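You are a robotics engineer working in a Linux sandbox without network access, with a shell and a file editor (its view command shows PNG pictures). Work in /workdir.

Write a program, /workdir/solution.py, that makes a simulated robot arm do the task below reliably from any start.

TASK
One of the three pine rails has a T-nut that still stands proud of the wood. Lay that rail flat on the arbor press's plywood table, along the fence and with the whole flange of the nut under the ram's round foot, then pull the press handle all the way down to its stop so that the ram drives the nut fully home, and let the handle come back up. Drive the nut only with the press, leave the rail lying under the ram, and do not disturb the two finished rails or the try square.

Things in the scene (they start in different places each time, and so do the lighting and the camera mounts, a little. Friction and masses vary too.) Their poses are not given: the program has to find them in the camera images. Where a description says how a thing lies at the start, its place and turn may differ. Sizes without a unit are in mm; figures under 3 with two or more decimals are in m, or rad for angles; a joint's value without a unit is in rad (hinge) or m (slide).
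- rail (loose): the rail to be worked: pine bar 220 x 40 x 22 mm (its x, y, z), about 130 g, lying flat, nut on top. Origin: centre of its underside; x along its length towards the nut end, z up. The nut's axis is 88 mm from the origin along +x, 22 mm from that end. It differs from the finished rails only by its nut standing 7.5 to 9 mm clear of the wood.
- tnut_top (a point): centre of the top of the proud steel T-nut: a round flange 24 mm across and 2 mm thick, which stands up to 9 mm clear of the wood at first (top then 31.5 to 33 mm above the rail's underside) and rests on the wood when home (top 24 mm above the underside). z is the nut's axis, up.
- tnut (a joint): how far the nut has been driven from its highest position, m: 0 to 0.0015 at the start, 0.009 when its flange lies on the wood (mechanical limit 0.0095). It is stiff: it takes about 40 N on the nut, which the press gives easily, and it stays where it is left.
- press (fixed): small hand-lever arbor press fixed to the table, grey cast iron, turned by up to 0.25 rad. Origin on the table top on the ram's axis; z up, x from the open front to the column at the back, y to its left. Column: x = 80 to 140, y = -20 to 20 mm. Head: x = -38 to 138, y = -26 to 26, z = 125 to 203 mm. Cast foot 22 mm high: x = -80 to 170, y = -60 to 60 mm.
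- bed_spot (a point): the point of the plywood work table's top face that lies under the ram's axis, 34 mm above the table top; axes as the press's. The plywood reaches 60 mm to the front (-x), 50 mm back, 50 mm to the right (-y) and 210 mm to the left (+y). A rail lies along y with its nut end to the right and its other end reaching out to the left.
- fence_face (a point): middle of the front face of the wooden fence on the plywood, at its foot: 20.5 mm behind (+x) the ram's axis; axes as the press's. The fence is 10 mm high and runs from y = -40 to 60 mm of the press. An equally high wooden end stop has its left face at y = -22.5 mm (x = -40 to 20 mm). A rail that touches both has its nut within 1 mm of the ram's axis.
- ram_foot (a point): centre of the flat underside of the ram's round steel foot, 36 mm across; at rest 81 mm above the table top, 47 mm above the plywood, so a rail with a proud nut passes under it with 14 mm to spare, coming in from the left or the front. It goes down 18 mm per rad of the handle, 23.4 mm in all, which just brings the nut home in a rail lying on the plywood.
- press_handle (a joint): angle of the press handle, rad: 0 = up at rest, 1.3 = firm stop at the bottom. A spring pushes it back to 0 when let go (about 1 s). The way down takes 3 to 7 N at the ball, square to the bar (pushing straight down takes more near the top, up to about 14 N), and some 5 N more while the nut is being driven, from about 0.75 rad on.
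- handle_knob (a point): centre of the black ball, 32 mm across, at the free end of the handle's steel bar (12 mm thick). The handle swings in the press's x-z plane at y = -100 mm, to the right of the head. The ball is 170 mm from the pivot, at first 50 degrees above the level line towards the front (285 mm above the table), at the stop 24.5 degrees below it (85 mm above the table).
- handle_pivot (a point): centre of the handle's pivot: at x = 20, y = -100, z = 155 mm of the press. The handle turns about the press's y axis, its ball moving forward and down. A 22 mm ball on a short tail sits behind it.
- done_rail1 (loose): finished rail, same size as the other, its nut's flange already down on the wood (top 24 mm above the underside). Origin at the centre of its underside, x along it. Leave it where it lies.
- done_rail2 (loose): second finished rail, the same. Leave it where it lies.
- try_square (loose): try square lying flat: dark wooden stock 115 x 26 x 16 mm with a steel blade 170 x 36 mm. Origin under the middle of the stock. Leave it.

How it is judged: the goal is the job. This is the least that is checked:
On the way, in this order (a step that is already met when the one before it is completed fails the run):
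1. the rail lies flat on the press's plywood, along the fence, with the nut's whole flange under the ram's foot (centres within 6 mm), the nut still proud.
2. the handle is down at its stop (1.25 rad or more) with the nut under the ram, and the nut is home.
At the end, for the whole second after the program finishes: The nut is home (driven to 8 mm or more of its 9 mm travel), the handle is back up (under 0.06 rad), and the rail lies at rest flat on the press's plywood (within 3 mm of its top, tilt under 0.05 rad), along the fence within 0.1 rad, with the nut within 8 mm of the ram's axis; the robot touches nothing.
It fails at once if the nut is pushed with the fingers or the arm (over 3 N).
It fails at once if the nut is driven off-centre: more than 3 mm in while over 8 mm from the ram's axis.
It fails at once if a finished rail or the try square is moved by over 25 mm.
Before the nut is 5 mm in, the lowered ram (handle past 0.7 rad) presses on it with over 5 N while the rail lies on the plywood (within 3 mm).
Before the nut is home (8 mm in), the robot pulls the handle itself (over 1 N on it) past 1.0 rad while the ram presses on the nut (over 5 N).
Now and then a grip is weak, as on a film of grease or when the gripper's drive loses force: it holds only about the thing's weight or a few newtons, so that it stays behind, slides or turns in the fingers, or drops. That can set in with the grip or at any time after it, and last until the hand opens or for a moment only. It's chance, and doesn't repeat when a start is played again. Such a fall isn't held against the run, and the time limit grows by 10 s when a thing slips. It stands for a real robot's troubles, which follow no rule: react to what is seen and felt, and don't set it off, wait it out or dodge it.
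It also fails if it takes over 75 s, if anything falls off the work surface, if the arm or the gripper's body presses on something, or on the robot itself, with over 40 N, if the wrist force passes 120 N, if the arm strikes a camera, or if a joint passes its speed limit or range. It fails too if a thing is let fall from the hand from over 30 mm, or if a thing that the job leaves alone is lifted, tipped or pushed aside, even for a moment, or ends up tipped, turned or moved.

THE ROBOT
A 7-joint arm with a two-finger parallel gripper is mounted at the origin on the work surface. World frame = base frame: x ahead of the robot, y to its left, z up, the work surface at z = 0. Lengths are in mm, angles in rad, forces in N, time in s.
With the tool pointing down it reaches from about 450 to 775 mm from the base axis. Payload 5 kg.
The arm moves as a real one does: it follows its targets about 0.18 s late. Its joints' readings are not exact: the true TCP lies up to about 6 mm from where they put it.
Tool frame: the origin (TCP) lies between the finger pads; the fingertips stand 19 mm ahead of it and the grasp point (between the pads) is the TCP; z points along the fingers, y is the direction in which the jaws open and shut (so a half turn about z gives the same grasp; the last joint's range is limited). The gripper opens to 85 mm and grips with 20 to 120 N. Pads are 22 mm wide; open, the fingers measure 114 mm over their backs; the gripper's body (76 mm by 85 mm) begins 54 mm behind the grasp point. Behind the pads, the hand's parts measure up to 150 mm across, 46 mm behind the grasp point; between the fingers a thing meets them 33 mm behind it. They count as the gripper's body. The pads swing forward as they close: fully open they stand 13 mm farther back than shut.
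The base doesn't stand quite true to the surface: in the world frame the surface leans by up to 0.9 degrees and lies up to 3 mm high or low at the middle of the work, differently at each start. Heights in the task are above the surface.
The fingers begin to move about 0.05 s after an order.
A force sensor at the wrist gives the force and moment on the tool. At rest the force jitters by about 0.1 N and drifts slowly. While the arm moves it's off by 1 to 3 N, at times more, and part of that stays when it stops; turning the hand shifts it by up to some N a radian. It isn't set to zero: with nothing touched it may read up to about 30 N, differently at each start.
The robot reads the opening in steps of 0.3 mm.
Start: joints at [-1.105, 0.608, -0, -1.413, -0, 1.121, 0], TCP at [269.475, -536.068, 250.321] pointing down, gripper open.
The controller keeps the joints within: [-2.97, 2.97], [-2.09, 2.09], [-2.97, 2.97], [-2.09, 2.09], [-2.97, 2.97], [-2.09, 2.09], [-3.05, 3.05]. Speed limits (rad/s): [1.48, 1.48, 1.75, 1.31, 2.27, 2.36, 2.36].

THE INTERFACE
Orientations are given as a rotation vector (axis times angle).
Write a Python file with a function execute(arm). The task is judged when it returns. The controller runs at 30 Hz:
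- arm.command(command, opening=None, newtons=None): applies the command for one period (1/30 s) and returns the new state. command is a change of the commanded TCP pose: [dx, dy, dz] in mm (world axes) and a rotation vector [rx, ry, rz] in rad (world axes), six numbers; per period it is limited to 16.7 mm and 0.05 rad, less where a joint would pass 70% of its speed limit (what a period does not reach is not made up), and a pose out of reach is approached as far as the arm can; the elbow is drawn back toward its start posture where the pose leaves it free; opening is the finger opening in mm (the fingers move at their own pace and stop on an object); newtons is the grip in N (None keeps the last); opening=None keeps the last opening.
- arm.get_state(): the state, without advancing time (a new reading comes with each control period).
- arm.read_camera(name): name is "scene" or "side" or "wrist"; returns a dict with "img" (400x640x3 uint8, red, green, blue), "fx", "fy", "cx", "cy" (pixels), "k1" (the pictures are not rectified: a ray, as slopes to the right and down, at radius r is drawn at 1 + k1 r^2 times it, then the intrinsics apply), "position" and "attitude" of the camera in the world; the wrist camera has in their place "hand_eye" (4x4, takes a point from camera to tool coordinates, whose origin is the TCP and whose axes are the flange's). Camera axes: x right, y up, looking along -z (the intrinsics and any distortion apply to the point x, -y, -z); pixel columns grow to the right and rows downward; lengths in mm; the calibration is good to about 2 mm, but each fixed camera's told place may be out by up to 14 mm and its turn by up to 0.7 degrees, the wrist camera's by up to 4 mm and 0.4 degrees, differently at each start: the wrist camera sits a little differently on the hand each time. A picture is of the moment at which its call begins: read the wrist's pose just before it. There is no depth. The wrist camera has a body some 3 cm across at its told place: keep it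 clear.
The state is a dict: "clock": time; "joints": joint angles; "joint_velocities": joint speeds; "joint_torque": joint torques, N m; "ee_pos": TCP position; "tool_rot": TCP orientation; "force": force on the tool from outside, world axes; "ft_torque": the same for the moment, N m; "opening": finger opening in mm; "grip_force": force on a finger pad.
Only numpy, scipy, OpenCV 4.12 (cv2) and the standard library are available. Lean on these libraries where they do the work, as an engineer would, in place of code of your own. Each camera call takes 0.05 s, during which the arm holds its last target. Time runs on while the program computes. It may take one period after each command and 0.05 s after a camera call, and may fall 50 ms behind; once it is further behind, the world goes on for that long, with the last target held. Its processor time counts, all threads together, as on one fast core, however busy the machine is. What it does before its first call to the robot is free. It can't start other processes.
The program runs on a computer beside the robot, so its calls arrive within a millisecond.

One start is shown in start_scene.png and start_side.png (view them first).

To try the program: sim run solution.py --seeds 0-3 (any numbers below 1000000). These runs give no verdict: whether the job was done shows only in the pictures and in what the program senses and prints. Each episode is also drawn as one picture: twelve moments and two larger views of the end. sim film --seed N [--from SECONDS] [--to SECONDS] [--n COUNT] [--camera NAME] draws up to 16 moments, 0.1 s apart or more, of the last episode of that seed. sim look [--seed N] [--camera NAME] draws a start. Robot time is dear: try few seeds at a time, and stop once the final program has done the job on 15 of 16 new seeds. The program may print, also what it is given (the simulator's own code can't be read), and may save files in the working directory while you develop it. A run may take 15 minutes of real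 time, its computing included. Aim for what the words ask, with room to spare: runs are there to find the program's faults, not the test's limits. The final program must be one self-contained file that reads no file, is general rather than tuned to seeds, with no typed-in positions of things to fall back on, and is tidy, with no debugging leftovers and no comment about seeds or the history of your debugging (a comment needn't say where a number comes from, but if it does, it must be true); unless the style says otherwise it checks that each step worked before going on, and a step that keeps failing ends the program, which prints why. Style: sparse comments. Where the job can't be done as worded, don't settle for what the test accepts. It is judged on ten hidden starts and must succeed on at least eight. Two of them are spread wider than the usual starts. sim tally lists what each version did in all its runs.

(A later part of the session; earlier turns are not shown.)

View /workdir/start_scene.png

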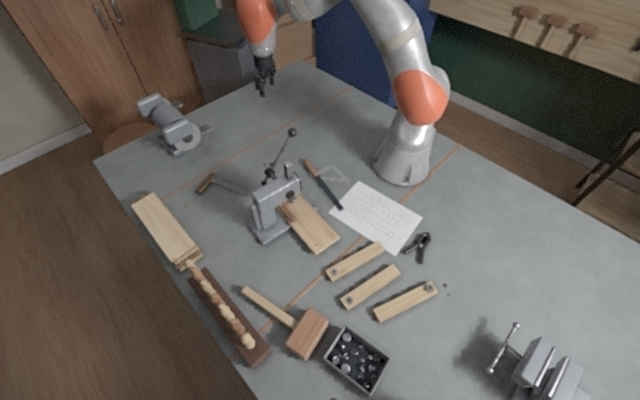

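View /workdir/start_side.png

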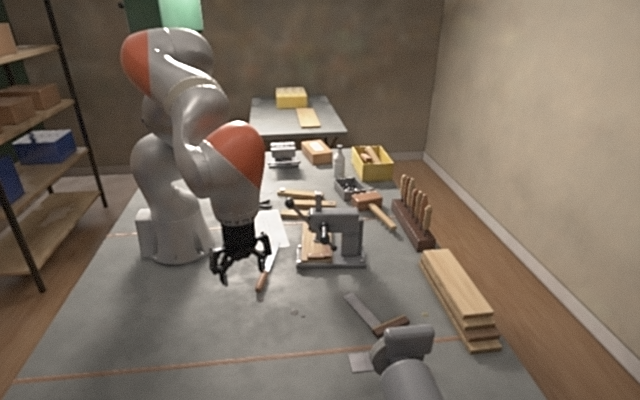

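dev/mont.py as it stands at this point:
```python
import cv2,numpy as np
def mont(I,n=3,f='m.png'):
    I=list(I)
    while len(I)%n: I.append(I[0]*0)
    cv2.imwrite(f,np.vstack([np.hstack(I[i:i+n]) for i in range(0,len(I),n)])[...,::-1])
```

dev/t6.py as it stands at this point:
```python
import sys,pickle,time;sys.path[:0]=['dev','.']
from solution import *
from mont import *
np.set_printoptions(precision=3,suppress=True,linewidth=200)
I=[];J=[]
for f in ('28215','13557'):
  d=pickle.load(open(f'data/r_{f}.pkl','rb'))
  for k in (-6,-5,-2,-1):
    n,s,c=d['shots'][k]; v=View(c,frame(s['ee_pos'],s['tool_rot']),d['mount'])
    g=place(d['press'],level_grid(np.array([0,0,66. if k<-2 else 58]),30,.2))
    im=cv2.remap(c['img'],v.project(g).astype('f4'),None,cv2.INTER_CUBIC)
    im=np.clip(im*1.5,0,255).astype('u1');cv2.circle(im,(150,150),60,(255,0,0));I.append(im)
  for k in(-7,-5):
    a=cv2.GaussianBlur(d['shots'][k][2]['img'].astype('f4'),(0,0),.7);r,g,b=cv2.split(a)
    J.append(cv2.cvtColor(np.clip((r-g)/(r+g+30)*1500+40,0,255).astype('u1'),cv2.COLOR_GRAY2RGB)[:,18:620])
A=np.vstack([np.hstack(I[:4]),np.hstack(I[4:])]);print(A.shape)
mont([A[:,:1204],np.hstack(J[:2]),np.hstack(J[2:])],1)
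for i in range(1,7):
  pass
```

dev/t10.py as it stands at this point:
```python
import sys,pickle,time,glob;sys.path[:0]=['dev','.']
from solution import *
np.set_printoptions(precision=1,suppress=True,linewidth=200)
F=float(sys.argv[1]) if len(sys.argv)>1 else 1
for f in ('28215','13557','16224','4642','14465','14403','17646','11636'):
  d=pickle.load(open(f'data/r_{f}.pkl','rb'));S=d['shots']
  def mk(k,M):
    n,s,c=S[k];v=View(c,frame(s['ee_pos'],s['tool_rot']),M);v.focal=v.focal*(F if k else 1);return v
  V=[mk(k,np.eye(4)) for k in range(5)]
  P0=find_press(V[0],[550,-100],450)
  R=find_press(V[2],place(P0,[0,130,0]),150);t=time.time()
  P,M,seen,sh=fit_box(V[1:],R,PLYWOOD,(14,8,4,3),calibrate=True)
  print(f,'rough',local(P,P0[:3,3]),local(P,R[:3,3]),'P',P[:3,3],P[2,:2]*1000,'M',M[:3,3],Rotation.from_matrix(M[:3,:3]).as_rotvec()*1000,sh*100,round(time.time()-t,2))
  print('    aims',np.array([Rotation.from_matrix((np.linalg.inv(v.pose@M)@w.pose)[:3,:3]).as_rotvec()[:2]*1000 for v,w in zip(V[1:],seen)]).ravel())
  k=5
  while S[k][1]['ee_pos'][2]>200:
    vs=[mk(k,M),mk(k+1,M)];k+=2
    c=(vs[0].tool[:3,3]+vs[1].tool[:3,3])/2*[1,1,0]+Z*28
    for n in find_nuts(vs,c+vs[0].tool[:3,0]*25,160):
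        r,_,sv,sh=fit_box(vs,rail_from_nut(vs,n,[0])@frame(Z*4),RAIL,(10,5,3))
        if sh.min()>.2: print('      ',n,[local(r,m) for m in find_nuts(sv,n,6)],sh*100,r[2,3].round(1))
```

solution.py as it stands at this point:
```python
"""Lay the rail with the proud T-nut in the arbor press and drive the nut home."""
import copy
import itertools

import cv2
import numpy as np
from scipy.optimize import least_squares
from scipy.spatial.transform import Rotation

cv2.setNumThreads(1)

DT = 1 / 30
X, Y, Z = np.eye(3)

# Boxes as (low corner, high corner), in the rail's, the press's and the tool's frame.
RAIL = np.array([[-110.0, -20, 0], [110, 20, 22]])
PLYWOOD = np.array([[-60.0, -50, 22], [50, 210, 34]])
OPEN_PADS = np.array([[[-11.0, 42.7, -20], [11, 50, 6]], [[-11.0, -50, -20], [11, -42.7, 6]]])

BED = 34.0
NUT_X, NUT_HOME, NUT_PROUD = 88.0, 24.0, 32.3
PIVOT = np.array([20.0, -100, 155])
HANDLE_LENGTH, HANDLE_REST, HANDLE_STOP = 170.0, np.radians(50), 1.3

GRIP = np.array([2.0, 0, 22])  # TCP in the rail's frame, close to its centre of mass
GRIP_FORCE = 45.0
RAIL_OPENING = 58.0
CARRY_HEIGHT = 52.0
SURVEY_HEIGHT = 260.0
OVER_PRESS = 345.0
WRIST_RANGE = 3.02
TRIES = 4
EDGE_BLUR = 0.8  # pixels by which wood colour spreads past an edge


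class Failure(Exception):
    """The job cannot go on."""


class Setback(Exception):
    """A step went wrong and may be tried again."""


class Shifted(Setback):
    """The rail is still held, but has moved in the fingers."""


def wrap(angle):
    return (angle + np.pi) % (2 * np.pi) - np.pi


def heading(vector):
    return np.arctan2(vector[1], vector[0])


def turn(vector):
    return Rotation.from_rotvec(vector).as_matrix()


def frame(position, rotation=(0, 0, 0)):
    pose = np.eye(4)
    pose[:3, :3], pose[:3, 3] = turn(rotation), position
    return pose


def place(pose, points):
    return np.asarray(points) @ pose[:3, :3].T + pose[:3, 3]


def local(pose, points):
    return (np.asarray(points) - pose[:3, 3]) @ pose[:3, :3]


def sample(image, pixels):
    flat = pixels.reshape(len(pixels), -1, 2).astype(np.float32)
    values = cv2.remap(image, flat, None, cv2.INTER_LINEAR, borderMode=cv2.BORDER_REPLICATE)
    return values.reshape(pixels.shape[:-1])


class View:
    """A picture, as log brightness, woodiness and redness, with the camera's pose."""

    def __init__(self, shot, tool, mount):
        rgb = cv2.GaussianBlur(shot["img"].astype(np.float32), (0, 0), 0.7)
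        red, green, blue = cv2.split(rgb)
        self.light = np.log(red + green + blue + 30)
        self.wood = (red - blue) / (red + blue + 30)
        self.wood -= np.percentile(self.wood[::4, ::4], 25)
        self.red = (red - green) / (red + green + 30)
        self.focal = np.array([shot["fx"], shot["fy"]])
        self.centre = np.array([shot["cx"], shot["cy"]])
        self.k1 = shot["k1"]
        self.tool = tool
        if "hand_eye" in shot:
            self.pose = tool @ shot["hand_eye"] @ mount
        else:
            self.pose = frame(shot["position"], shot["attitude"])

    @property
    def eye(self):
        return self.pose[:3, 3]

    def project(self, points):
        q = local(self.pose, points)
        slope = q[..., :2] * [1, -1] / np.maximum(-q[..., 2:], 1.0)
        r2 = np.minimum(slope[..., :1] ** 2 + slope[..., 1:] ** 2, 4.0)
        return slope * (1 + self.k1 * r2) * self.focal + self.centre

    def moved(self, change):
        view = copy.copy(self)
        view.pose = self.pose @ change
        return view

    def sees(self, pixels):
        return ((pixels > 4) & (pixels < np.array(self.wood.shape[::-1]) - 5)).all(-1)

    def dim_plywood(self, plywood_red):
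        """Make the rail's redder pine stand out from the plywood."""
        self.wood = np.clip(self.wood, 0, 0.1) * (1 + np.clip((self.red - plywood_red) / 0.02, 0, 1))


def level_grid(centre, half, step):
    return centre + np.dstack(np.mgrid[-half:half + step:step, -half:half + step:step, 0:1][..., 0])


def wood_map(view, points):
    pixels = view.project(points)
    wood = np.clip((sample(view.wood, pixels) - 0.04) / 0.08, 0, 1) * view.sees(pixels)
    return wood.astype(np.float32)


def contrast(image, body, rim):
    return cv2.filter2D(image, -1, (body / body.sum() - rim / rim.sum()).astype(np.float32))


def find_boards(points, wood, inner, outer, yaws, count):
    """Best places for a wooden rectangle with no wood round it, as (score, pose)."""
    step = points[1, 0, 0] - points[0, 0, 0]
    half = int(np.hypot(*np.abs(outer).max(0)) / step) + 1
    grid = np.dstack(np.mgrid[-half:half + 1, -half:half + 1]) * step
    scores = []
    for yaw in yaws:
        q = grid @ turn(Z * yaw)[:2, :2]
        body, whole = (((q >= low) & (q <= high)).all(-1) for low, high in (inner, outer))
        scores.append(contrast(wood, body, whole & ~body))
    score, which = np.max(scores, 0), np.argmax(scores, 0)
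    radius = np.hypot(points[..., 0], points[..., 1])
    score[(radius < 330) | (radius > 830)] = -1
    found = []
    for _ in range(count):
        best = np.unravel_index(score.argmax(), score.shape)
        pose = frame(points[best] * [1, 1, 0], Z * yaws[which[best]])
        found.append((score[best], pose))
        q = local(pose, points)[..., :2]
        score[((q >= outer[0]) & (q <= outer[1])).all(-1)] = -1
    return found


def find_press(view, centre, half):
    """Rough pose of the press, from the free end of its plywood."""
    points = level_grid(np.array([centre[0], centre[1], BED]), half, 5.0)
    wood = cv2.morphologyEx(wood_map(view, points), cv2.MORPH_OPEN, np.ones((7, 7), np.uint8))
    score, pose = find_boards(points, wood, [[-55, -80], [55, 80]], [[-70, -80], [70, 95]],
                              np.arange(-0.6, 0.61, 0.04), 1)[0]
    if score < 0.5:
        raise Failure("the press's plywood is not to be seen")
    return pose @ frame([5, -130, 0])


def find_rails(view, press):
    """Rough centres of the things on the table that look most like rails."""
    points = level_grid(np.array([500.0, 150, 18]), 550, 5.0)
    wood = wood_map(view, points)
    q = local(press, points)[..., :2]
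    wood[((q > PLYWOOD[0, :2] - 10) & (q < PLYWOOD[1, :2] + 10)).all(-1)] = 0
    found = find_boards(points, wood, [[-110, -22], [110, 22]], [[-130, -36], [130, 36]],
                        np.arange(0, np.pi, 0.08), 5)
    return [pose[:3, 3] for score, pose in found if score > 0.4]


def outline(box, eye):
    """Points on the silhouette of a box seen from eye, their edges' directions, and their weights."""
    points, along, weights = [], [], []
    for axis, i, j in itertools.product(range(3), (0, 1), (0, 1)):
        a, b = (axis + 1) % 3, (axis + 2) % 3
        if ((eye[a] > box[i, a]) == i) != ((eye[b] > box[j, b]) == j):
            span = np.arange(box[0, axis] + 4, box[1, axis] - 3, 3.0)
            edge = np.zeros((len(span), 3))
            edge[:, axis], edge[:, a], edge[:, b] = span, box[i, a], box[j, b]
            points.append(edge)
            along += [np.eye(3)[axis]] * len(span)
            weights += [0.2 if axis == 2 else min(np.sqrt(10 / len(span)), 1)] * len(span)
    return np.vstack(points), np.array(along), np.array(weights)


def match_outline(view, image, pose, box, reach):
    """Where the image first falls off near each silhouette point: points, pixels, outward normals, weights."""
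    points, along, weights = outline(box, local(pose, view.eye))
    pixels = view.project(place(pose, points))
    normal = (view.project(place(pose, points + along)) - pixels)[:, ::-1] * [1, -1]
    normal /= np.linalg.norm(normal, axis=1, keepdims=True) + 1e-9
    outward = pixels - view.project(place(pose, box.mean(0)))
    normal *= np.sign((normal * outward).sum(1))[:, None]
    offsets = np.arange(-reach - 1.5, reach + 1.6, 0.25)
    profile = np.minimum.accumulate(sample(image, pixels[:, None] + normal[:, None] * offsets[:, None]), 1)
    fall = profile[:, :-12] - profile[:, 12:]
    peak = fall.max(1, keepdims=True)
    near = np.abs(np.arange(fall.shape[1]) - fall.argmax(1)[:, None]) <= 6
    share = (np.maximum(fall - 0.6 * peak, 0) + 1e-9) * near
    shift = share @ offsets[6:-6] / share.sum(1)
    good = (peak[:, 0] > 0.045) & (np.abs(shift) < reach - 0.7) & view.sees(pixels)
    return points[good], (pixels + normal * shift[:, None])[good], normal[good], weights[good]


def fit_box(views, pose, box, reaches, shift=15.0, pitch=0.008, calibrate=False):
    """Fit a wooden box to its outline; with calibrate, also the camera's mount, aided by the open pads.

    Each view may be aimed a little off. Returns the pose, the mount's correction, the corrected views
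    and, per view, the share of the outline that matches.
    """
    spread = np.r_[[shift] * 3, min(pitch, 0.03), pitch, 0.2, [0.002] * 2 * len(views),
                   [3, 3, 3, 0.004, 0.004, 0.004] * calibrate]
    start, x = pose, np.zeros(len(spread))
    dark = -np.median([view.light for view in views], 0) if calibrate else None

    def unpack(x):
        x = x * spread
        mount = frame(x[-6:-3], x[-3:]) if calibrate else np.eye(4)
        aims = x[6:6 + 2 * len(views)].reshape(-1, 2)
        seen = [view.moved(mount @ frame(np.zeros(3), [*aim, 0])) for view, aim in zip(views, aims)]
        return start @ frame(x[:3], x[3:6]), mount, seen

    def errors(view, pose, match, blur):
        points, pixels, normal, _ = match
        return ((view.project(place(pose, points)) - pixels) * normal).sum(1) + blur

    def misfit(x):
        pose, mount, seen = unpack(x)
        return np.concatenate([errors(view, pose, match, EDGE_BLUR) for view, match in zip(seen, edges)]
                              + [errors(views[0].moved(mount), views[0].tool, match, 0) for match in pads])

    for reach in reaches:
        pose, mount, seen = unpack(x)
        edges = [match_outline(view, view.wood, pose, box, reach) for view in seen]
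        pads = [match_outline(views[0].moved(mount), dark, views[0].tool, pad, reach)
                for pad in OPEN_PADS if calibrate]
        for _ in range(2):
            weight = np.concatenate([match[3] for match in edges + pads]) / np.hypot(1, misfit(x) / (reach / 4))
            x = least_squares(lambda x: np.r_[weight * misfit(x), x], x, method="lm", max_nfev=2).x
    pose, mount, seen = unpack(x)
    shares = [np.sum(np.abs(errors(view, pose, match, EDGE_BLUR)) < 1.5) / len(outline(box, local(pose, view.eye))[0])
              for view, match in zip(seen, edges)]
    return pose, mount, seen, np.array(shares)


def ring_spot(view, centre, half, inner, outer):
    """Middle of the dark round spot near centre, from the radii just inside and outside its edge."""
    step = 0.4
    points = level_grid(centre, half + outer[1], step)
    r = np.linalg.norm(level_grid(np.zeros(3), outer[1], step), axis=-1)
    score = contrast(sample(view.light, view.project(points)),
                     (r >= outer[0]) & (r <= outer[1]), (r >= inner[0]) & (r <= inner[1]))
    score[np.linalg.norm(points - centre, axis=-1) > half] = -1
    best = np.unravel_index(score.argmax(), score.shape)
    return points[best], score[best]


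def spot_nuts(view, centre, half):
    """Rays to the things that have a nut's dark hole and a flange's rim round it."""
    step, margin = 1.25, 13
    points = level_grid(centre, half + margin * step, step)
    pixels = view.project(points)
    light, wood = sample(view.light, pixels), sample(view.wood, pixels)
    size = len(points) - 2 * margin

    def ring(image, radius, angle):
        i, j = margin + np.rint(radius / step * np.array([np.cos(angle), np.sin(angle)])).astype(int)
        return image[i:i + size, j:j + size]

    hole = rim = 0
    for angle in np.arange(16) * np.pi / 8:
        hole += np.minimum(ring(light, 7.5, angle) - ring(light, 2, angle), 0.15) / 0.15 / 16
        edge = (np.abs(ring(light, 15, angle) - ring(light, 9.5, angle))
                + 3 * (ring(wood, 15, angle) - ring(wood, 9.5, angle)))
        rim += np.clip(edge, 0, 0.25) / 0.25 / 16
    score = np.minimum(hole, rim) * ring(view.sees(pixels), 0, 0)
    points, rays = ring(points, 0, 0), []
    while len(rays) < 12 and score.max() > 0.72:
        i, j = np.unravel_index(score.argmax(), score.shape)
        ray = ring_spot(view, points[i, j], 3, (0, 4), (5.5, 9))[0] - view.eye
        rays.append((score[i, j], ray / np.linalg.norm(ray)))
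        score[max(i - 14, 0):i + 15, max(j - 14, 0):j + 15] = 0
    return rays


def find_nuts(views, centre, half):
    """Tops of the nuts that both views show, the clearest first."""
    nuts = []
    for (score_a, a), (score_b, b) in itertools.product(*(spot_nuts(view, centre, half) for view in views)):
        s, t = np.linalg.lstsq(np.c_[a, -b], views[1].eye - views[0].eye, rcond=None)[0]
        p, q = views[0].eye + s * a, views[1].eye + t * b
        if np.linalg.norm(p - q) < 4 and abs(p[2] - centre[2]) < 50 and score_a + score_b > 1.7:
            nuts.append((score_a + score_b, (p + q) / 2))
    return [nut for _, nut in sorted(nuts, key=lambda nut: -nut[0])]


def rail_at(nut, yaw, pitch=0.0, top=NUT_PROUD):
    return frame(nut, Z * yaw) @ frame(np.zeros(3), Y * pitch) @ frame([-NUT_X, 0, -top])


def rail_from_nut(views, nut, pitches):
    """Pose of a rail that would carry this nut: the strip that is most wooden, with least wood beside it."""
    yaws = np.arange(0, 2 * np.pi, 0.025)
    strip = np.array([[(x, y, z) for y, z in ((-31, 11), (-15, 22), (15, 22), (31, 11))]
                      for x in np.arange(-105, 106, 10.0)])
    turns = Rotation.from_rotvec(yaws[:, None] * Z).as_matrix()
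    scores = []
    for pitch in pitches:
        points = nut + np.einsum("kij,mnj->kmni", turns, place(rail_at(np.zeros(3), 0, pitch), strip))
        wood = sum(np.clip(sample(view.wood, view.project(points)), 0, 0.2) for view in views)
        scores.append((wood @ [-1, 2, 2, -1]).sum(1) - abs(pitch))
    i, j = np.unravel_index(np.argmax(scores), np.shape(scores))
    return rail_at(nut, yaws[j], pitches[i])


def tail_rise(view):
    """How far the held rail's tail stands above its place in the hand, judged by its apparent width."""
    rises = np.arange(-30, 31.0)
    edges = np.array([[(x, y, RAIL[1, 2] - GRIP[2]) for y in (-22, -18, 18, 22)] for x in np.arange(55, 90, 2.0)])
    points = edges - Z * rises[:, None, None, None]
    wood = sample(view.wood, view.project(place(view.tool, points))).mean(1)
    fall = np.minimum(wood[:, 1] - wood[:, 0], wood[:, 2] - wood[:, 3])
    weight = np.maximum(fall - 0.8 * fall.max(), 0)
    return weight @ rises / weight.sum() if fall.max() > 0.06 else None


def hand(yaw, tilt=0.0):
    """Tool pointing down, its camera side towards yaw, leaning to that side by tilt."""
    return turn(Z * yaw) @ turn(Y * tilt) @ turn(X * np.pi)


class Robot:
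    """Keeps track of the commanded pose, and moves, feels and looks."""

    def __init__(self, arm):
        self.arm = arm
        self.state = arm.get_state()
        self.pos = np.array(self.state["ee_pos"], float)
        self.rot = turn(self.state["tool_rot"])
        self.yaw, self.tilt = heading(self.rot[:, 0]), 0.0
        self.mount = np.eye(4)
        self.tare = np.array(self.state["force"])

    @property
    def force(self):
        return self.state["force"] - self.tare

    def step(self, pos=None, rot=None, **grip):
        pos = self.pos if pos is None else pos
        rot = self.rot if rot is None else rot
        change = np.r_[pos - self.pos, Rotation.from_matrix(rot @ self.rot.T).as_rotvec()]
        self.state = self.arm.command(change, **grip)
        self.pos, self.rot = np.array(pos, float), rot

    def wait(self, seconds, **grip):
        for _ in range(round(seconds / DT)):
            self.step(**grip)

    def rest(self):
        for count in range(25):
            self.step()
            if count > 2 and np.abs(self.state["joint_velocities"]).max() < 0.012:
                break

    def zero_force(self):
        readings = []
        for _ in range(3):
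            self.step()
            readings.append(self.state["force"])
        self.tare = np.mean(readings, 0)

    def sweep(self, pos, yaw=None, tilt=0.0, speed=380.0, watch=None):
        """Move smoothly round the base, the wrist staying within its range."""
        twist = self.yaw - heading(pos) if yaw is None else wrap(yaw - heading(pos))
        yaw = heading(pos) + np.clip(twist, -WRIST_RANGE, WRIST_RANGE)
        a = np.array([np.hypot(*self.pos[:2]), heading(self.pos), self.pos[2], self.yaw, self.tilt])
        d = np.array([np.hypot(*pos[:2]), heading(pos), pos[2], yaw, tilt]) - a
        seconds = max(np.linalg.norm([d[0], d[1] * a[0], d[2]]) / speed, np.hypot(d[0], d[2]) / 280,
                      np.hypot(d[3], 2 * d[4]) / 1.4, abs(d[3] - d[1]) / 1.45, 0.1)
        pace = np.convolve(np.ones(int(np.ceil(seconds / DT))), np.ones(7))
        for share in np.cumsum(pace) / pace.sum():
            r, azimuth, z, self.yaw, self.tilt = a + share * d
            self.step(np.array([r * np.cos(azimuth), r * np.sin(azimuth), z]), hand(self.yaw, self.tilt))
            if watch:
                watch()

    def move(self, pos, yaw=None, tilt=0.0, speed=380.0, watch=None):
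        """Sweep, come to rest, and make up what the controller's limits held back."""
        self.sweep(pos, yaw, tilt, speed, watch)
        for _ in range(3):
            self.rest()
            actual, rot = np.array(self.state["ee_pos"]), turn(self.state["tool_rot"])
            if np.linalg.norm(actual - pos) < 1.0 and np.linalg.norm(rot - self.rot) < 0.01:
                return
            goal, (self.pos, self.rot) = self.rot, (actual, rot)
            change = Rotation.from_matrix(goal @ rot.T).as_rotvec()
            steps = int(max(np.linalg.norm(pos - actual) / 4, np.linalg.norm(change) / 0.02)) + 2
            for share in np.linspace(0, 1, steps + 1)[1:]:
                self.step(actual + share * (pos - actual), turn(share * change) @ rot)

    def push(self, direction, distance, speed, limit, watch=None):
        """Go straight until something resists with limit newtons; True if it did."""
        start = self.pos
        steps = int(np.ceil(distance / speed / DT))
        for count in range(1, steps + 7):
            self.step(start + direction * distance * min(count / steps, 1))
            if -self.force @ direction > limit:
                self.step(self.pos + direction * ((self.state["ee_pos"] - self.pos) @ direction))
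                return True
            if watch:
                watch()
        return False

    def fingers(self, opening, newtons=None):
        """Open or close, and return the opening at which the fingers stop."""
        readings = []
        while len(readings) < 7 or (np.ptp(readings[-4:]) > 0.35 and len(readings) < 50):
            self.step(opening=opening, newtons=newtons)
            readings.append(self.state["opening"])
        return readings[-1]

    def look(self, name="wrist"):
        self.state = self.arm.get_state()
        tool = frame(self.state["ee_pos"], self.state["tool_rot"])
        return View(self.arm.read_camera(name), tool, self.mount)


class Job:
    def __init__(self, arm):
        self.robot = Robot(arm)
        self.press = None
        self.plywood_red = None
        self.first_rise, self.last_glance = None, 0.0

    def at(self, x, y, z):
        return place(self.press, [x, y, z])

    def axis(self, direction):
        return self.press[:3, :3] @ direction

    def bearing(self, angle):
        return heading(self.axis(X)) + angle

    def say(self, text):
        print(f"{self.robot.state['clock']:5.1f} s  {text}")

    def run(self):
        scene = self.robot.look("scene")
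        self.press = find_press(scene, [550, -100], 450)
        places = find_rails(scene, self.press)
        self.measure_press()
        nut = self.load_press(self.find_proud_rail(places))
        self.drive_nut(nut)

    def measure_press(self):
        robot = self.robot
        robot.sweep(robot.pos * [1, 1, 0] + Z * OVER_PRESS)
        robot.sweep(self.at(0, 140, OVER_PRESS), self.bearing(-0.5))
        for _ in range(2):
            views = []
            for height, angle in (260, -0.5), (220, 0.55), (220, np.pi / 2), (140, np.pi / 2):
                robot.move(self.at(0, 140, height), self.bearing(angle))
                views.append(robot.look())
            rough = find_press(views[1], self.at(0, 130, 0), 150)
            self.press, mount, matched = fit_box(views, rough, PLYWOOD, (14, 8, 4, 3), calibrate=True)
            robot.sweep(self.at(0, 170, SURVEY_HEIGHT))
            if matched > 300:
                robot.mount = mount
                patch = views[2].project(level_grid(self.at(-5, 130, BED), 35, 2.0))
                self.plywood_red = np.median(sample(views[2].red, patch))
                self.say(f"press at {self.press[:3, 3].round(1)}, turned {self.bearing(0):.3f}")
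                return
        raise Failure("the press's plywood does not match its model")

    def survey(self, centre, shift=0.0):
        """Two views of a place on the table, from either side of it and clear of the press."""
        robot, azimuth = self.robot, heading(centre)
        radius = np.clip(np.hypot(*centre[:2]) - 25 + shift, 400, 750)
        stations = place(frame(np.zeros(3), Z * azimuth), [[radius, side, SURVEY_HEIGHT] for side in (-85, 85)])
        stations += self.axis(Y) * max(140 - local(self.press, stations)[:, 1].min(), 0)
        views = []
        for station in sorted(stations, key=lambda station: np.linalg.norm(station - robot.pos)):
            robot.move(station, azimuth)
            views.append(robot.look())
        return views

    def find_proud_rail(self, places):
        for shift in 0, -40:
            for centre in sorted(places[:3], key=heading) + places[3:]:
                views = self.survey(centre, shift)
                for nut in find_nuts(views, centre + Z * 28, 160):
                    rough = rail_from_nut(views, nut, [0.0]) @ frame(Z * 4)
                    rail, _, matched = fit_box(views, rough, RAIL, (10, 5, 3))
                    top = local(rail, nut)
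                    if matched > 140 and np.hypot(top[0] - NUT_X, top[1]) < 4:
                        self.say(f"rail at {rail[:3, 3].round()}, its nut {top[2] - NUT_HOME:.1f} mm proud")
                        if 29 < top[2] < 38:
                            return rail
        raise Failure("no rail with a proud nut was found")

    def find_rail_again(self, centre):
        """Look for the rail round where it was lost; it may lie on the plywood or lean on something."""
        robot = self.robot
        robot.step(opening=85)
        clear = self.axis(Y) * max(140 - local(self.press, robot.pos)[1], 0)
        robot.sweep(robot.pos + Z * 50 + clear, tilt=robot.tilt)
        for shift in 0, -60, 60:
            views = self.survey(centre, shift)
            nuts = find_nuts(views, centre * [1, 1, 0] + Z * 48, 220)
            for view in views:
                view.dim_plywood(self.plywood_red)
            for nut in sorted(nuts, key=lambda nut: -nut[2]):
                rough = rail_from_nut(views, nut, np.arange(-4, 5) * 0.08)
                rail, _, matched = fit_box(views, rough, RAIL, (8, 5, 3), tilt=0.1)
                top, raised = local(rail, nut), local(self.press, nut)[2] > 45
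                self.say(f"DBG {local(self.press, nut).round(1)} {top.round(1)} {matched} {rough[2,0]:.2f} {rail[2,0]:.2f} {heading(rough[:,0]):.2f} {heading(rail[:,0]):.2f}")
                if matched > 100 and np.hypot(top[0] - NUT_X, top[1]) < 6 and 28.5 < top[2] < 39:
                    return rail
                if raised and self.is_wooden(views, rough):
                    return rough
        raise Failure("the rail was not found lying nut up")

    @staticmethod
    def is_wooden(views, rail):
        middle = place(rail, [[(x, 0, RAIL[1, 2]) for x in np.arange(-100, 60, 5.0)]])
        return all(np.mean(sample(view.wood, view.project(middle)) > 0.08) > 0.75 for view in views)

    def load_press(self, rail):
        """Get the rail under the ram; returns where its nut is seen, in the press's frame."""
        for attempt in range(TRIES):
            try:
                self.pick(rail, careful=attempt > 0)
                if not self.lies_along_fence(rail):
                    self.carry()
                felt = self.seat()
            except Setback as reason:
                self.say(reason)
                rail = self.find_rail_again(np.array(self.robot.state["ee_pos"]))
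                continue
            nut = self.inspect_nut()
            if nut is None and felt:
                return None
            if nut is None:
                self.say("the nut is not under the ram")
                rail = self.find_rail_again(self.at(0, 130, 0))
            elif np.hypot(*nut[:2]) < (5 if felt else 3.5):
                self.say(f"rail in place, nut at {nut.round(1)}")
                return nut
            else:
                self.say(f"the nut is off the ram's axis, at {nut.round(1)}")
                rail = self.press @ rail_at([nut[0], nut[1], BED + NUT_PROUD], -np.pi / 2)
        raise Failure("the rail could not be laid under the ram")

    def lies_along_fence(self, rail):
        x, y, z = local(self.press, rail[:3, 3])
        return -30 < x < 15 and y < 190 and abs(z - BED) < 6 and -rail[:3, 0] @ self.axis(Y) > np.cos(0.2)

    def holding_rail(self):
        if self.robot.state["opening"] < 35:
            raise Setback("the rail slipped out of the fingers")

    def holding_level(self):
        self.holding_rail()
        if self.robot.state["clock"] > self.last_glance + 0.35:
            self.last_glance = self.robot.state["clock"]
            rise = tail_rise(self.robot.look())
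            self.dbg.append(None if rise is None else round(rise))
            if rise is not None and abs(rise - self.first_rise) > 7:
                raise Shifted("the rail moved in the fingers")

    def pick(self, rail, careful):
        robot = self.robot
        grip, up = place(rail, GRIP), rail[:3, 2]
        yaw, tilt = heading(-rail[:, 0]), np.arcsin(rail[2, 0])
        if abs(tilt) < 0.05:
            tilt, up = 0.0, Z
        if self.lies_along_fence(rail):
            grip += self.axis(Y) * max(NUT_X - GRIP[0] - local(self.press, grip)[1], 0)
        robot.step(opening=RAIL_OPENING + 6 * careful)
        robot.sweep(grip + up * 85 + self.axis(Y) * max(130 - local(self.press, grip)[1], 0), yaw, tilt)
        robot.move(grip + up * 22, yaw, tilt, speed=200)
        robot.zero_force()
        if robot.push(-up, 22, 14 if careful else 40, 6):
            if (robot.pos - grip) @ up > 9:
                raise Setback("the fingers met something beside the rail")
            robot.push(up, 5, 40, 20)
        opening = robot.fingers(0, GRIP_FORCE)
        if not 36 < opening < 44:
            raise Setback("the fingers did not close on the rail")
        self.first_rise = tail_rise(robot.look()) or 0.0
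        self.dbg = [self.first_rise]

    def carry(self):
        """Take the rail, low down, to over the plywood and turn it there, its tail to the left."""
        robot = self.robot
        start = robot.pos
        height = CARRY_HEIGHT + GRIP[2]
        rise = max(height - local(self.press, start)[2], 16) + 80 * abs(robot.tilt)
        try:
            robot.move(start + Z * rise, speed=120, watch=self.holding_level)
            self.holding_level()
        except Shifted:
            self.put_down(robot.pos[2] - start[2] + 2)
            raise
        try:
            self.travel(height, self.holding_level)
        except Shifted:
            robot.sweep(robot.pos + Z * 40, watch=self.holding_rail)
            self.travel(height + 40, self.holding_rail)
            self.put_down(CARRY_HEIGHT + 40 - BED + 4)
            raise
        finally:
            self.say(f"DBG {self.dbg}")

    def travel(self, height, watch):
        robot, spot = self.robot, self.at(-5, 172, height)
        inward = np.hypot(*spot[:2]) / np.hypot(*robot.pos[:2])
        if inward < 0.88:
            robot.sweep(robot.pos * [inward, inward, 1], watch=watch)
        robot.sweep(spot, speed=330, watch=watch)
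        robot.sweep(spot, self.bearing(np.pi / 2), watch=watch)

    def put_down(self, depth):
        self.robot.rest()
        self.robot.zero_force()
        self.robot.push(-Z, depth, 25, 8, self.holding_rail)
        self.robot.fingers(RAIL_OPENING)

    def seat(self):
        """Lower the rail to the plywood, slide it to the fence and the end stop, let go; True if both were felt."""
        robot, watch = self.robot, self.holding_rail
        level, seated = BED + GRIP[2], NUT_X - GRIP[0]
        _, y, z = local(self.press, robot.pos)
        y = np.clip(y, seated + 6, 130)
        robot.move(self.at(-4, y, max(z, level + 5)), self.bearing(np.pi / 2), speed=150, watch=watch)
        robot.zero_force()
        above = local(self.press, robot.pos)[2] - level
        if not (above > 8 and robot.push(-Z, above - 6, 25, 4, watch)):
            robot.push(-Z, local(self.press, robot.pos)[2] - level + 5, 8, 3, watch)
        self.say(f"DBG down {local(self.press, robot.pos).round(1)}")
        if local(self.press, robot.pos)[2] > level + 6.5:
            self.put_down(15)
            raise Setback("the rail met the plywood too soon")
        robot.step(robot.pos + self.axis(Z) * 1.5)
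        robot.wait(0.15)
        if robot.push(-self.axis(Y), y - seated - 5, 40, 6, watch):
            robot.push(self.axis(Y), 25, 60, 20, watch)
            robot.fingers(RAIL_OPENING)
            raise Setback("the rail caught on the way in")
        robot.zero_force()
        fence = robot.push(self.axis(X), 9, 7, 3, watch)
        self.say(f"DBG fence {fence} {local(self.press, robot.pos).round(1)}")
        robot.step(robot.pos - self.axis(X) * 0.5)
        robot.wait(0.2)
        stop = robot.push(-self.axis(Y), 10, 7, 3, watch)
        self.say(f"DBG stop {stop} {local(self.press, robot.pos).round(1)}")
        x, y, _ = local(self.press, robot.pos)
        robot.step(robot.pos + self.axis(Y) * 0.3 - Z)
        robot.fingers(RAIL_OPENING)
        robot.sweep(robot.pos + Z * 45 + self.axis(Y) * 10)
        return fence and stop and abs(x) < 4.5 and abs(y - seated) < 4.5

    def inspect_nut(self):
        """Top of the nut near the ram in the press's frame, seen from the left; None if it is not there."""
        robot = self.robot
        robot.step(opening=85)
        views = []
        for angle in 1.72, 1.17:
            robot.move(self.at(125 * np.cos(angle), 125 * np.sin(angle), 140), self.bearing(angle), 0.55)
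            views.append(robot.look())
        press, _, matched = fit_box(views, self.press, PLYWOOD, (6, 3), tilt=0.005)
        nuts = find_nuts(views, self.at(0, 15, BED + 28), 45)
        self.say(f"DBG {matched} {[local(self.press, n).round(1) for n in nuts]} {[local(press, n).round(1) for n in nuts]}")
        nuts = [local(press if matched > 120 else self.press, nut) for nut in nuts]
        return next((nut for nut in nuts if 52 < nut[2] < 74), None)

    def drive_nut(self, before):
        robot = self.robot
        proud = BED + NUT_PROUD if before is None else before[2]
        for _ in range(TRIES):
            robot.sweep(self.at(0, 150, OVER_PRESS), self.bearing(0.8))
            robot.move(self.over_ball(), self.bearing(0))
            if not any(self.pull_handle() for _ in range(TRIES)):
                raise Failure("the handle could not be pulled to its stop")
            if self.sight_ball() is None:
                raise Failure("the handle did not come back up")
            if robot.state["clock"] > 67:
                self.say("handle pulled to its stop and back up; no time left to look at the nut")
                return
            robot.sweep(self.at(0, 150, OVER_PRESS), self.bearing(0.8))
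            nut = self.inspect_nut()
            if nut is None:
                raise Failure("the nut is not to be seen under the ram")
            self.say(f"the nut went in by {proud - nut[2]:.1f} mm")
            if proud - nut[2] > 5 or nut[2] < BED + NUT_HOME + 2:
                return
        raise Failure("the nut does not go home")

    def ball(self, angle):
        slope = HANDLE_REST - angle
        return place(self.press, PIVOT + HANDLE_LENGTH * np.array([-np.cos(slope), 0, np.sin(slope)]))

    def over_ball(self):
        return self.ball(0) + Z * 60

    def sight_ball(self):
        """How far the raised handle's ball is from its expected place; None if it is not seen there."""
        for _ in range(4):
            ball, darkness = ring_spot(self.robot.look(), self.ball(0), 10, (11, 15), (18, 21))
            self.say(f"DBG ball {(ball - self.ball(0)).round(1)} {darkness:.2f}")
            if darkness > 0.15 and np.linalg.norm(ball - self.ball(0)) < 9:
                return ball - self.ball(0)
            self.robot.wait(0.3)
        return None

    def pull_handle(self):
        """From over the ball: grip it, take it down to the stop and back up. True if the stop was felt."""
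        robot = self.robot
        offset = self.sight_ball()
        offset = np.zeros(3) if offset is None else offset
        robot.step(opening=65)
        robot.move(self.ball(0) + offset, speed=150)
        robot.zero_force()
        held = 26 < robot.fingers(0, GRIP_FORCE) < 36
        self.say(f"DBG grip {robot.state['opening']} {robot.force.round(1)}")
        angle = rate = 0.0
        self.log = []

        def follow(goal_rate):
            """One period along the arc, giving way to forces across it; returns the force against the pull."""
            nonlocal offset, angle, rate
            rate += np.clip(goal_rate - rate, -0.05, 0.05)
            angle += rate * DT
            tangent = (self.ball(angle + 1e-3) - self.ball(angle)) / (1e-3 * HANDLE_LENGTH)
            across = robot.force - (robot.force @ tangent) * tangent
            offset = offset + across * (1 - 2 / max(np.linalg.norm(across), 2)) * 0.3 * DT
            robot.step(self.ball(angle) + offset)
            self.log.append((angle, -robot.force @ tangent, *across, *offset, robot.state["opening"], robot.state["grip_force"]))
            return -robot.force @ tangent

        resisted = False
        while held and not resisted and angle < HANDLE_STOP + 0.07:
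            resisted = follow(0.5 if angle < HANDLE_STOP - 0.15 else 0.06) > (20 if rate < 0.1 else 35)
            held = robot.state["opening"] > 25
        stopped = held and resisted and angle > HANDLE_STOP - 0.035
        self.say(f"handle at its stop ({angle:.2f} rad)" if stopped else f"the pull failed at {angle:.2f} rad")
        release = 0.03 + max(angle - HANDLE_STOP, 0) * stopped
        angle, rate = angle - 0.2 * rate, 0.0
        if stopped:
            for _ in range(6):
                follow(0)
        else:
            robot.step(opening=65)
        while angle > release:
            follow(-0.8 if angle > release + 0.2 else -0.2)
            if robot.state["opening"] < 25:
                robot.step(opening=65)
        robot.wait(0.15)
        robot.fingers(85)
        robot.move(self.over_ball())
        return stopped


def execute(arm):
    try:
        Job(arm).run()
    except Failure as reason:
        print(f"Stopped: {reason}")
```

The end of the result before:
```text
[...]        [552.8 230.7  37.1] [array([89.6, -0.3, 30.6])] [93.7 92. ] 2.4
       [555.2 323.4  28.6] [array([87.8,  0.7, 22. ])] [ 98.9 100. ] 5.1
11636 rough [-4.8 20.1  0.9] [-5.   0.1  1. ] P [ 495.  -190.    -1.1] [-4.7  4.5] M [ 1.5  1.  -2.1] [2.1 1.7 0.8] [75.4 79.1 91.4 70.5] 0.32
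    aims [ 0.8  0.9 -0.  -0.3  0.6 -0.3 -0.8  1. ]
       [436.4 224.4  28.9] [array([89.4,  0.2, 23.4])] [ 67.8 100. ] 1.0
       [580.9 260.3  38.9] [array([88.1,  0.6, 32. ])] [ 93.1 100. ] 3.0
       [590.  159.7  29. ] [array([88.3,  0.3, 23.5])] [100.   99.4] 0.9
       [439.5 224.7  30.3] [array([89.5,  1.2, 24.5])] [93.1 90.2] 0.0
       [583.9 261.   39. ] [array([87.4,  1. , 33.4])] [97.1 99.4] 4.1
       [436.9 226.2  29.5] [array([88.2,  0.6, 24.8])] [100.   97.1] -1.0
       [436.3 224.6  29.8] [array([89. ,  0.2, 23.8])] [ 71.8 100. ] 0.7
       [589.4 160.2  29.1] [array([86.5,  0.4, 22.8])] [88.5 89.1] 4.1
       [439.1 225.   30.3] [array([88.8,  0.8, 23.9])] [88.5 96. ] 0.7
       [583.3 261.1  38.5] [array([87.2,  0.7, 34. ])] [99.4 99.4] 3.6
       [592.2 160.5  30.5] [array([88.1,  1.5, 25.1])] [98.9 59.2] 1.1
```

```bash
cd /workdir; cat > dev/t6.py <<'E'
import sys,pickle,time;sys.path[:0]=['dev','.']
from solution import *
from mont import *
np.set_printoptions(precision=1,suppress=True,linewidth=200)
I=[]
for f in ('14403','11636','16224','14465'):
  d=pickle.load(open(f'data/r_{f}.pkl','rb'));S=d['shots']
  for k in (-6,-2):
    vs=[View(c,frame(s['ee_pos'],s['tool_rot']),d['mount']) for n,s,c in S[k:][:2]]
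    P,_,sv,sh=fit_box(vs,d['press'],PLYWOOD,(6,3),shift=3,pitch=.003)
    print(f,sh*100,[local(P,n) for n in find_nuts(sv,place(P,[0,15,62]),45)],[local(d['press'],n) for n in find_nuts(vs,place(P,[0,15,62]),45)])
    if k==-2: continue
    for v,(n,s,c) in zip(sv,S[k:]):
      c0=place(P,[0,0,66.]);g=level_grid(c0,30,.2)
      im=cv2.remap(c['img'],v.project(g).astype('f4'),None,cv2.INTER_CUBIC)
      im=np.clip(im*1.5,0,255).astype('u1');cv2.circle(im,(150,150),60,(255,0,0))
      for sc,r in spot_nuts(v,place(P,[0,15,62]),45):
        p=v.eye+r*(c0[2]-v.eye[2])/r[2];cv2.circle(im,tuple(((p-c0)[1::-1]*5+150).astype(int)),22,(0,255,0))
      I.append(im)
mont(I,4)
E
python3 dev/t6.py
```

View /workdir/m.png

```text
14403 [57.  80.7] [array([-0.8, -2.6, 65.1])] [array([-2.1, -3.5, 64.5])]
14403 [57.  80.3] [array([ 1.1, -0.7, 56.4])] [array([-0.2, -1.4, 56.1])]
11636 [58.2 80.7] [array([ 0.9, -4.2, 65.4])] [array([-1. , -5.9, 64.8])]
11636 [57.4 77.5] [array([ 0.4, -0.7, 57.7])] [array([-0.7, -0.5, 58.7])]
16224 [58.2 68.9] [array([ 0.7, -0.7, 66.8])] [array([-0.3, -1.9, 66.6])]
16224 [57.8 65.6] [array([ 0.4,  0.1, 58. ])] [array([ 0.1,  0. , 58.8])]
14465 [57. 75.] [array([ 1.5,  1.1, 67.1])] [array([-0.1,  0.5, 67.4])]
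14465 [58.6 73.4] [array([ 1. ,  0.1, 58.3])] [array([-0.1,  0.2, 59.2])]
```

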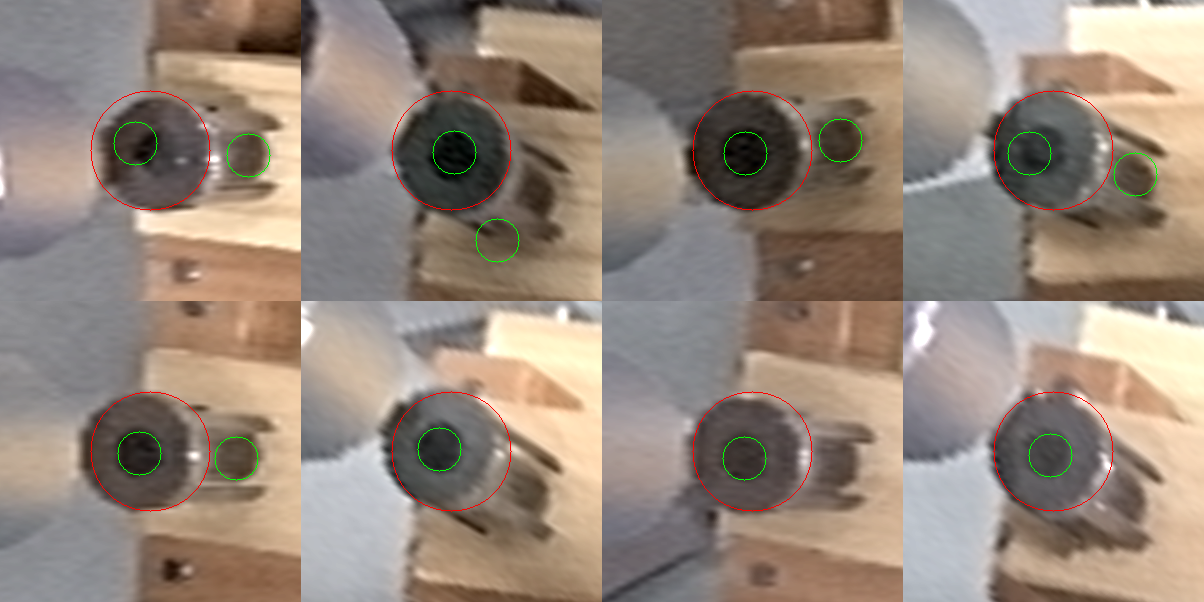

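```bash
cd /workdir; python3 - <<'E'
exec(open('dev/ed.py').read())
between('def ring_spot','def spot_nuts','''def dark_spot(view, centre, half, inner, outer):
    """Middle and darkness of the round spot near centre, given rings just inside and outside its edge."""
    step = 0.4
    points = level_grid(centre, half + outer[1], step)
    distance = np.linalg.norm(points - centre, axis=-1)
    light = sample(view.light, view.project(points))
    light = np.minimum(light, np.percentile(light[distance < outer[1]], 75))
    r = np.linalg.norm(level_grid(np.zeros(3), outer[1], step), axis=-1)
    score = contrast(light, (r >= outer[0]) & (r <= outer[1]), (r >= inner[0]) & (r <= inner[1]))
    score[distance > half] = -1
    best = np.unravel_index(score.argmax(), score.shape)
    return points[best], score[best]


''')
sub('ring_spot(view, points[i, j], 3, (0, 4), (5.5, 9))','dark_spot(view, points[i, j], 4, (0, 4), (5, 7.6))')
sub('ring_spot(self.robot.look(), self.ball(0), 10, (11, 15), (18, 21))','dark_spot(self.robot.look(), self.ball(0), 16, (11, 15), (18, 22))')
sub('self.ball(0)) < 9','self.ball(0)) < 14')
sub('''        offset = np.zeros(3) if offset is None else offset
''','''        if offset is None:
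            raise Failure("the handle's ball is not to be seen")
''')
sub('''            if self.sight_ball() is None:
''','''            offset = self.sight_ball()
            if offset is None or np.linalg.norm(offset - self.ball_offset) > 3:
''')
sub('''        robot.step(opening=65)
        robot.move(self.ball(0) + offset''','''        self.ball_offset = offset
        robot.step(opening=65)
        robot.move(self.ball(0) + offset''')
sub('''        self.first_rise, self.last_glance = None, 0.0
''','''        self.rises, self.last_glance = [], 0.0
        self.ball_offset = None
''')
sub('''wood = sample(view.wood, view.project(place(view.tool, points))).mean(1)
    fall = np.minimum(wood[:, 1] - wood[:, 0], wood[:, 2] - wood[:, 3])''','''wood = sample(view.wood, view.project(place(view.tool, points)))
    fall = np.median(np.minimum(wood[..., 1] - wood[..., 0], wood[..., 2] - wood[..., 3]), 1)''')
sub('''    weight = np.maximum(fall - 0.8 * fall.max(), 0)
    return weight @ rises / weight.sum() if fall.max() > 0.06 else None''','''    if fall.max() < 0.09:
        return None
    weight = np.maximum(fall - 0.8 * fall.max(), 0)
    return weight @ rises / weight.sum()''')
between('            rise = tail_rise(self.robot.look())','    def carry','''            rise = tail_rise(self.robot.look())
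            if rise is not None:
                self.rises.append(rise)
                if len(self.rises) > 2 and np.abs(np.array(self.rises[-2:]) - self.rises[0]).min() > 8:
                    raise Shifted("the rail moved in the fingers")

    def grip_point(self, rail):
        grip = place(rail, GRIP)
        if self.lies_along_fence(rail):
            grip += self.axis(Y) * max(NUT_X - GRIP[0] - local(self.press, grip)[1], 0)
        return grip

    def pick(self, rail, careful):
        robot = self.robot
        grip, up = self.grip_point(rail), rail[:3, 2]
        yaw, tilt = heading(-rail[:, 0]), np.arcsin(rail[2, 0])
        if abs(tilt) < 0.06:
            tilt, up = 0.0, Z
        robot.step(opening=RAIL_OPENING + 6 * careful)
        robot.sweep(grip + up * 90 + self.axis(Y) * max(130 - local(self.press, grip)[1], 0), yaw, tilt)
        robot.move(grip + up * 45, yaw, tilt, speed=200)
        close, _, _, shares = fit_box([robot.look()], rail, RAIL, (8, 4, 3), shift=3.0)
        self.say(f"DBG close {local(rail, close[:3, 3]).round(1)} {shares} {wrap(heading(close[:,0])-heading(rail[:,0])):.3f}")
        if shares[0] > 0.5:
            grip, yaw = self.grip_point(close), heading(-close[:, 0])
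        robot.move(grip + up * 24, yaw, tilt, speed=150)
        robot.zero_force()
        if robot.push(-up, 24, 15 if careful else 40, 6):
            if (robot.pos - grip) @ up > 9:
                raise Setback("the fingers met something beside the rail")
            robot.push(up, 5, 40, 20)
        if not 36 < robot.fingers(0, GRIP_FORCE) < 44:
            raise Setback("the fingers did not close on the rail")
        self.rises = [tail_rise(robot.look()) or 0.0]

''')
sub('self.say(f"DBG {self.dbg}")','self.say(f"DBG {np.round(self.rises)}")')
between('    def rest(self)','    def zero_force','''    def rest(self):
        for count in range(25):
            last = frame(self.state["ee_pos"], self.state["tool_rot"])
            self.step()
            change = np.abs(frame(self.state["ee_pos"], self.state["tool_rot"]) - last)
            if count > 1 and change[:3, 3].max() < 0.08 and change[:3, :3].max() < 3e-4:
                break

''')
sub('''self.press, mount, matched = fit_box(views, rough''','''self.press, mount, _, shares = fit_box(views, rough''')
sub('if matched > 300:','if shares.min() > 0.5:')
between('                    rough = rail_from_nut(views, nut, [0.0])','        raise Failure("no rail with','''                    rail, top = fit_rail(views, nut, rail_from_nut(views, nut, [0.0]) @ frame(Z * 4), 0.008)
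                    if rail is not None:
                        self.say(f"rail at {rail[:3, 3].round()}, the top of its nut {top:.1f} mm high")
                        if top > (NUT_HOME + NUT_PROUD) / 2:
                            return rail
''')
between('                rail, _, matched = fit_box(views, rough, RAIL, (8, 5, 3), tilt','        raise Failure("the rail was not','''                rail, top = fit_rail(views, nut, rough, 0.1)
                self.say(f"DBG {local(self.press, nut).round(1)} {top} {rough[2,0]:.2f} {heading(rough[:,0]):.2f} {None if rail is None else (rail[2,0].round(2),heading(rail[:,0]).round(2))}")
                if rail is not None and top > (NUT_HOME + NUT_PROUD) / 2:
                    return rail
                if local(self.press, nut)[2] > 48 and self.is_wooden(views, rough):
                    return rough
''')
sub('''def tail_rise''','''def fit_rail(views, nut, rough, pitch):
    """Pose of the rail under a nut, and the height of the nut's top in it; None, None if no rail fits."""
    rail, _, seen, shares = fit_box(views, rough, RAIL, (10, 5, 3), pitch=pitch)
    if shares.min() > 0.45 and shares.mean() > 0.6:
        for top in (local(rail, again) for again in find_nuts(seen, nut, 6)):
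            if np.hypot(top[0] - NUT_X, top[1]) < 4.5 and NUT_HOME - 5 < top[2] < NUT_PROUD + 6:
                return frame(nut - place(rail, top)) @ rail, top[2]
    return None, None


def tail_rise''')
between('        press, _, matched = fit_box(views, self.press','        return next(','''        press, _, seen, shares = fit_box(views, self.press, PLYWOOD, (6, 3), shift=3.0, pitch=0.003)
        if shares.min() < 0.35:
            press, seen = self.press, views
        nuts = [local(press, nut) for nut in find_nuts(seen, self.at(0, 15, BED + 28), 45)]
        self.say(f"DBG {shares} {np.round(nuts, 1)}")
''')
sub('level + 6.5','level + 8')
save()
E
python3 dev/t6.py; python3 dev/t10.py | grep -v -e aims -e rough | cut -c1-70
cat > dev/t11.py <<'E'
import sys,pickle,time,glob;sys.path[:0]=['dev','.']
import solution
from solution import *
ds=solution.dark_spot
L=[]
def spy(*a):
    r=ds(*a);L.append(r[1]);return r
solution.dark_spot=spy
for f in glob.glob('data/r_*.pkl'):
  d=pickle.load(open(f,'rb'));S=d['shots'];k=5;out=[]
  while S[k][1]['ee_pos'][2]>200:
    vs=[View(c,frame(s['ee_pos'],s['tool_rot']),d['mount']) for n,s,c in S[k:k+2]];k+=2
    c=(vs[0].tool[:3,3]+vs[1].tool[:3,3])/2*[1,1,0]+Z*28
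    for n in find_nuts(vs,c+vs[0].tool[:3,0]*25,160):
      if fit_rail(vs,n,rail_from_nut(vs,n,[0]),.008)[0] is not None:
        L.clear();sc=[spot_nuts(v,n,5)[0][0] for v in vs];out+=[(round(float(a),2),round(float(b),2)) for a,b in zip(sc,L)]
  print(f,out[:8])
E
python3 dev/t11.py
```

```text
14403 [57.  80.7] [array([-0.4, -3.6, 64.2])] [array([-1.6, -4.5, 63.7])]
14403 [57.  80.3] [array([ 0.8, -1.2, 56.5])] [array([-0.2, -1.2, 56.6])]
11636 [58.2 80.7] [array([ 0.7, -2.5, 65.8])] [array([-1.4, -3.2, 65.9])]
11636 [57.4 77.5] [array([ 0.4, -1.2, 57.7])] [array([-0.7, -0.6, 58.8])]
16224 [58.2 68.9] [array([ 0.5, -1.8, 66.4])] [array([-0.2, -2.6, 66.5])]
16224 [57.8 65.6] [array([ 0.4, -0.3, 58. ])] [array([-0.2, -1.1, 58.4])]
14465 [57. 75.] [array([ 1.3, -0.4, 66.5])] [array([-0.1, -0.4, 67.1])]
14465 [58.6 73.4] [array([ 1.1, -0.3, 58.3])] [array([-0.3, -0.9, 58.8])]
       [537.4 108.3  27.9] [array([88.4,  0. , 23.1])] [88.5 97.7] 0.3
       [539.  106.7  28.6] [array([88.6,  0.5, 24.1])] [86.2 93.7] 1.8
       [627.8 103.   37. ] [array([87.7,  0.5, 34.1])] [94.8 94.8] 2.4
       [386.7 297.8  34.3] [array([86.7, -1.2, 34.1])] [98.2 81.6] -0.
       [453.7 449.4  24.7] [array([87.6, -0.7, 23.4])] [89.1 98.3] 3.2
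       [609.4 117.7  25.8] [array([87.7, -0.3, 22.9])] [92.5 95.4] 1.0
       [446.9 212.5  35.5] [array([87.6,  0.8, 33.7])] [ 89.1 100. ] 0
       [482.5  63.6  23.2] [array([87.9,  0.5, 25. ])] [97.1 99.4] -8.
       [552.6 329.1  32.5] [array([88.2,  0.4, 32.5])] [89.1 98.3] -1.
       [393.9 211.6  37.2] [array([88.3, -0.3, 33. ])] [ 98.9 100. ] -
       [493.2 181.4  27.1] [array([89.1,  0.4, 23. ])] [ 69.5 100. ] -
       [551.9 276.4  35.2] [array([87.8, -1.4, 33.4])] [92. 92.] 1.3
       [551.2 229.3  34.9] [array([88.5,  0.4, 30.7])] [59.2 93.1] 1.0
       [553.3 322.2  26.8] [array([87.6,  0.3, 22.8])] [ 83.9 100. ] 3
       [535.3 450.3  27.1] [array([87.5,  0.7, 22.6])] [85.1 88.5] 3.8
       [552.8 230.7  37.1] [array([89.4,  0.1, 30.6])] [93.7 92. ] 2.4
       [555.  323.2  28.4] [array([87.5,  0.5, 21.9])] [ 99.4 100. ] 5
       [436.3 224.2  29.4] [array([89.4, -0. , 24. ])] [ 67.2 100. ] 1
       [581.1 260.7  37.4] [array([88. ,  0.3, 32.4])] [ 93.7 100. ] 3
       [590.  159.5  27.9] [array([88.3,  0.2, 23.4])] [100.   99.4] 1
       [439.1 224.3  30.3] [array([89.3,  0.9, 24.4])] [93.1 89.7] 0.1
       [584.  260.9  39.2] [array([87.3,  0.9, 34. ])] [97.1 99.4] 4.2
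       [436.9 225.8  29.5] [array([88.2,  0.6, 24.8])] [100.   97.1] -
       [435.9 224.5  28.7] [array([88.9, -0. , 24.4])] [ 72.4 100. ] 0
       [589.4 160.   28. ] [array([86.5,  0.4, 22.9])] [88.5 89.1] 4.0
       [438.6 224.6  29.6] [array([88.6,  0.6, 23.9])] [90.8 96. ] 0.6
       [583.3 261.1  38.5] [array([87.2,  0.7, 34. ])] [99.4 99.4] 3.6
       [591.9 160.8  31. ] [array([88.2,  0.9, 24.4])] [98.9 59.2] 1.0
data/r_11636.pkl [(1.0, 0.73), (1.0, 0.66), (1.0, 0.89), (1.0, 0.65), (1.0, 0.65), (1.0, 0.6), (1.0, 0.6), (1.0, 0.61)]
data/r_28215.pkl [(1.0, 0.75), (1.0, 0.77), (1.0, 0.64), (1.0, 0.77), (1.0, 0.74), (1.0, 0.74)]
data/r_14465.pkl [(1.0, 0.49), (1.0, 0.51)]
data/r_14403.pkl [(1.0, 0.63), (1.0, 0.66), (1.0, 0.48), (1.0, 0.54)]
data/r_17646.pkl [(1.0, 0.78), (1.0, 0.72), (1.0, 0.77), (1.0, 0.71), (1.0, 0.78), (1.0, 0.68), (1.0, 0.73), (1.0, 0.71)]
data/r_13557.pkl [(1.0, 0.62), (1.0, 0.57), (1.0, 0.55), (1.0, 0.5)]
data/r_4642.pkl [(1.0, 0.64), (1.0, 0.66), (1.0, 0.67), (1.0, 0.59)]
data/r_16224.pkl [(1.0, 0.6), (1.0, 0.56), (0.97, 0.59), (1.0, 0.55)]
```

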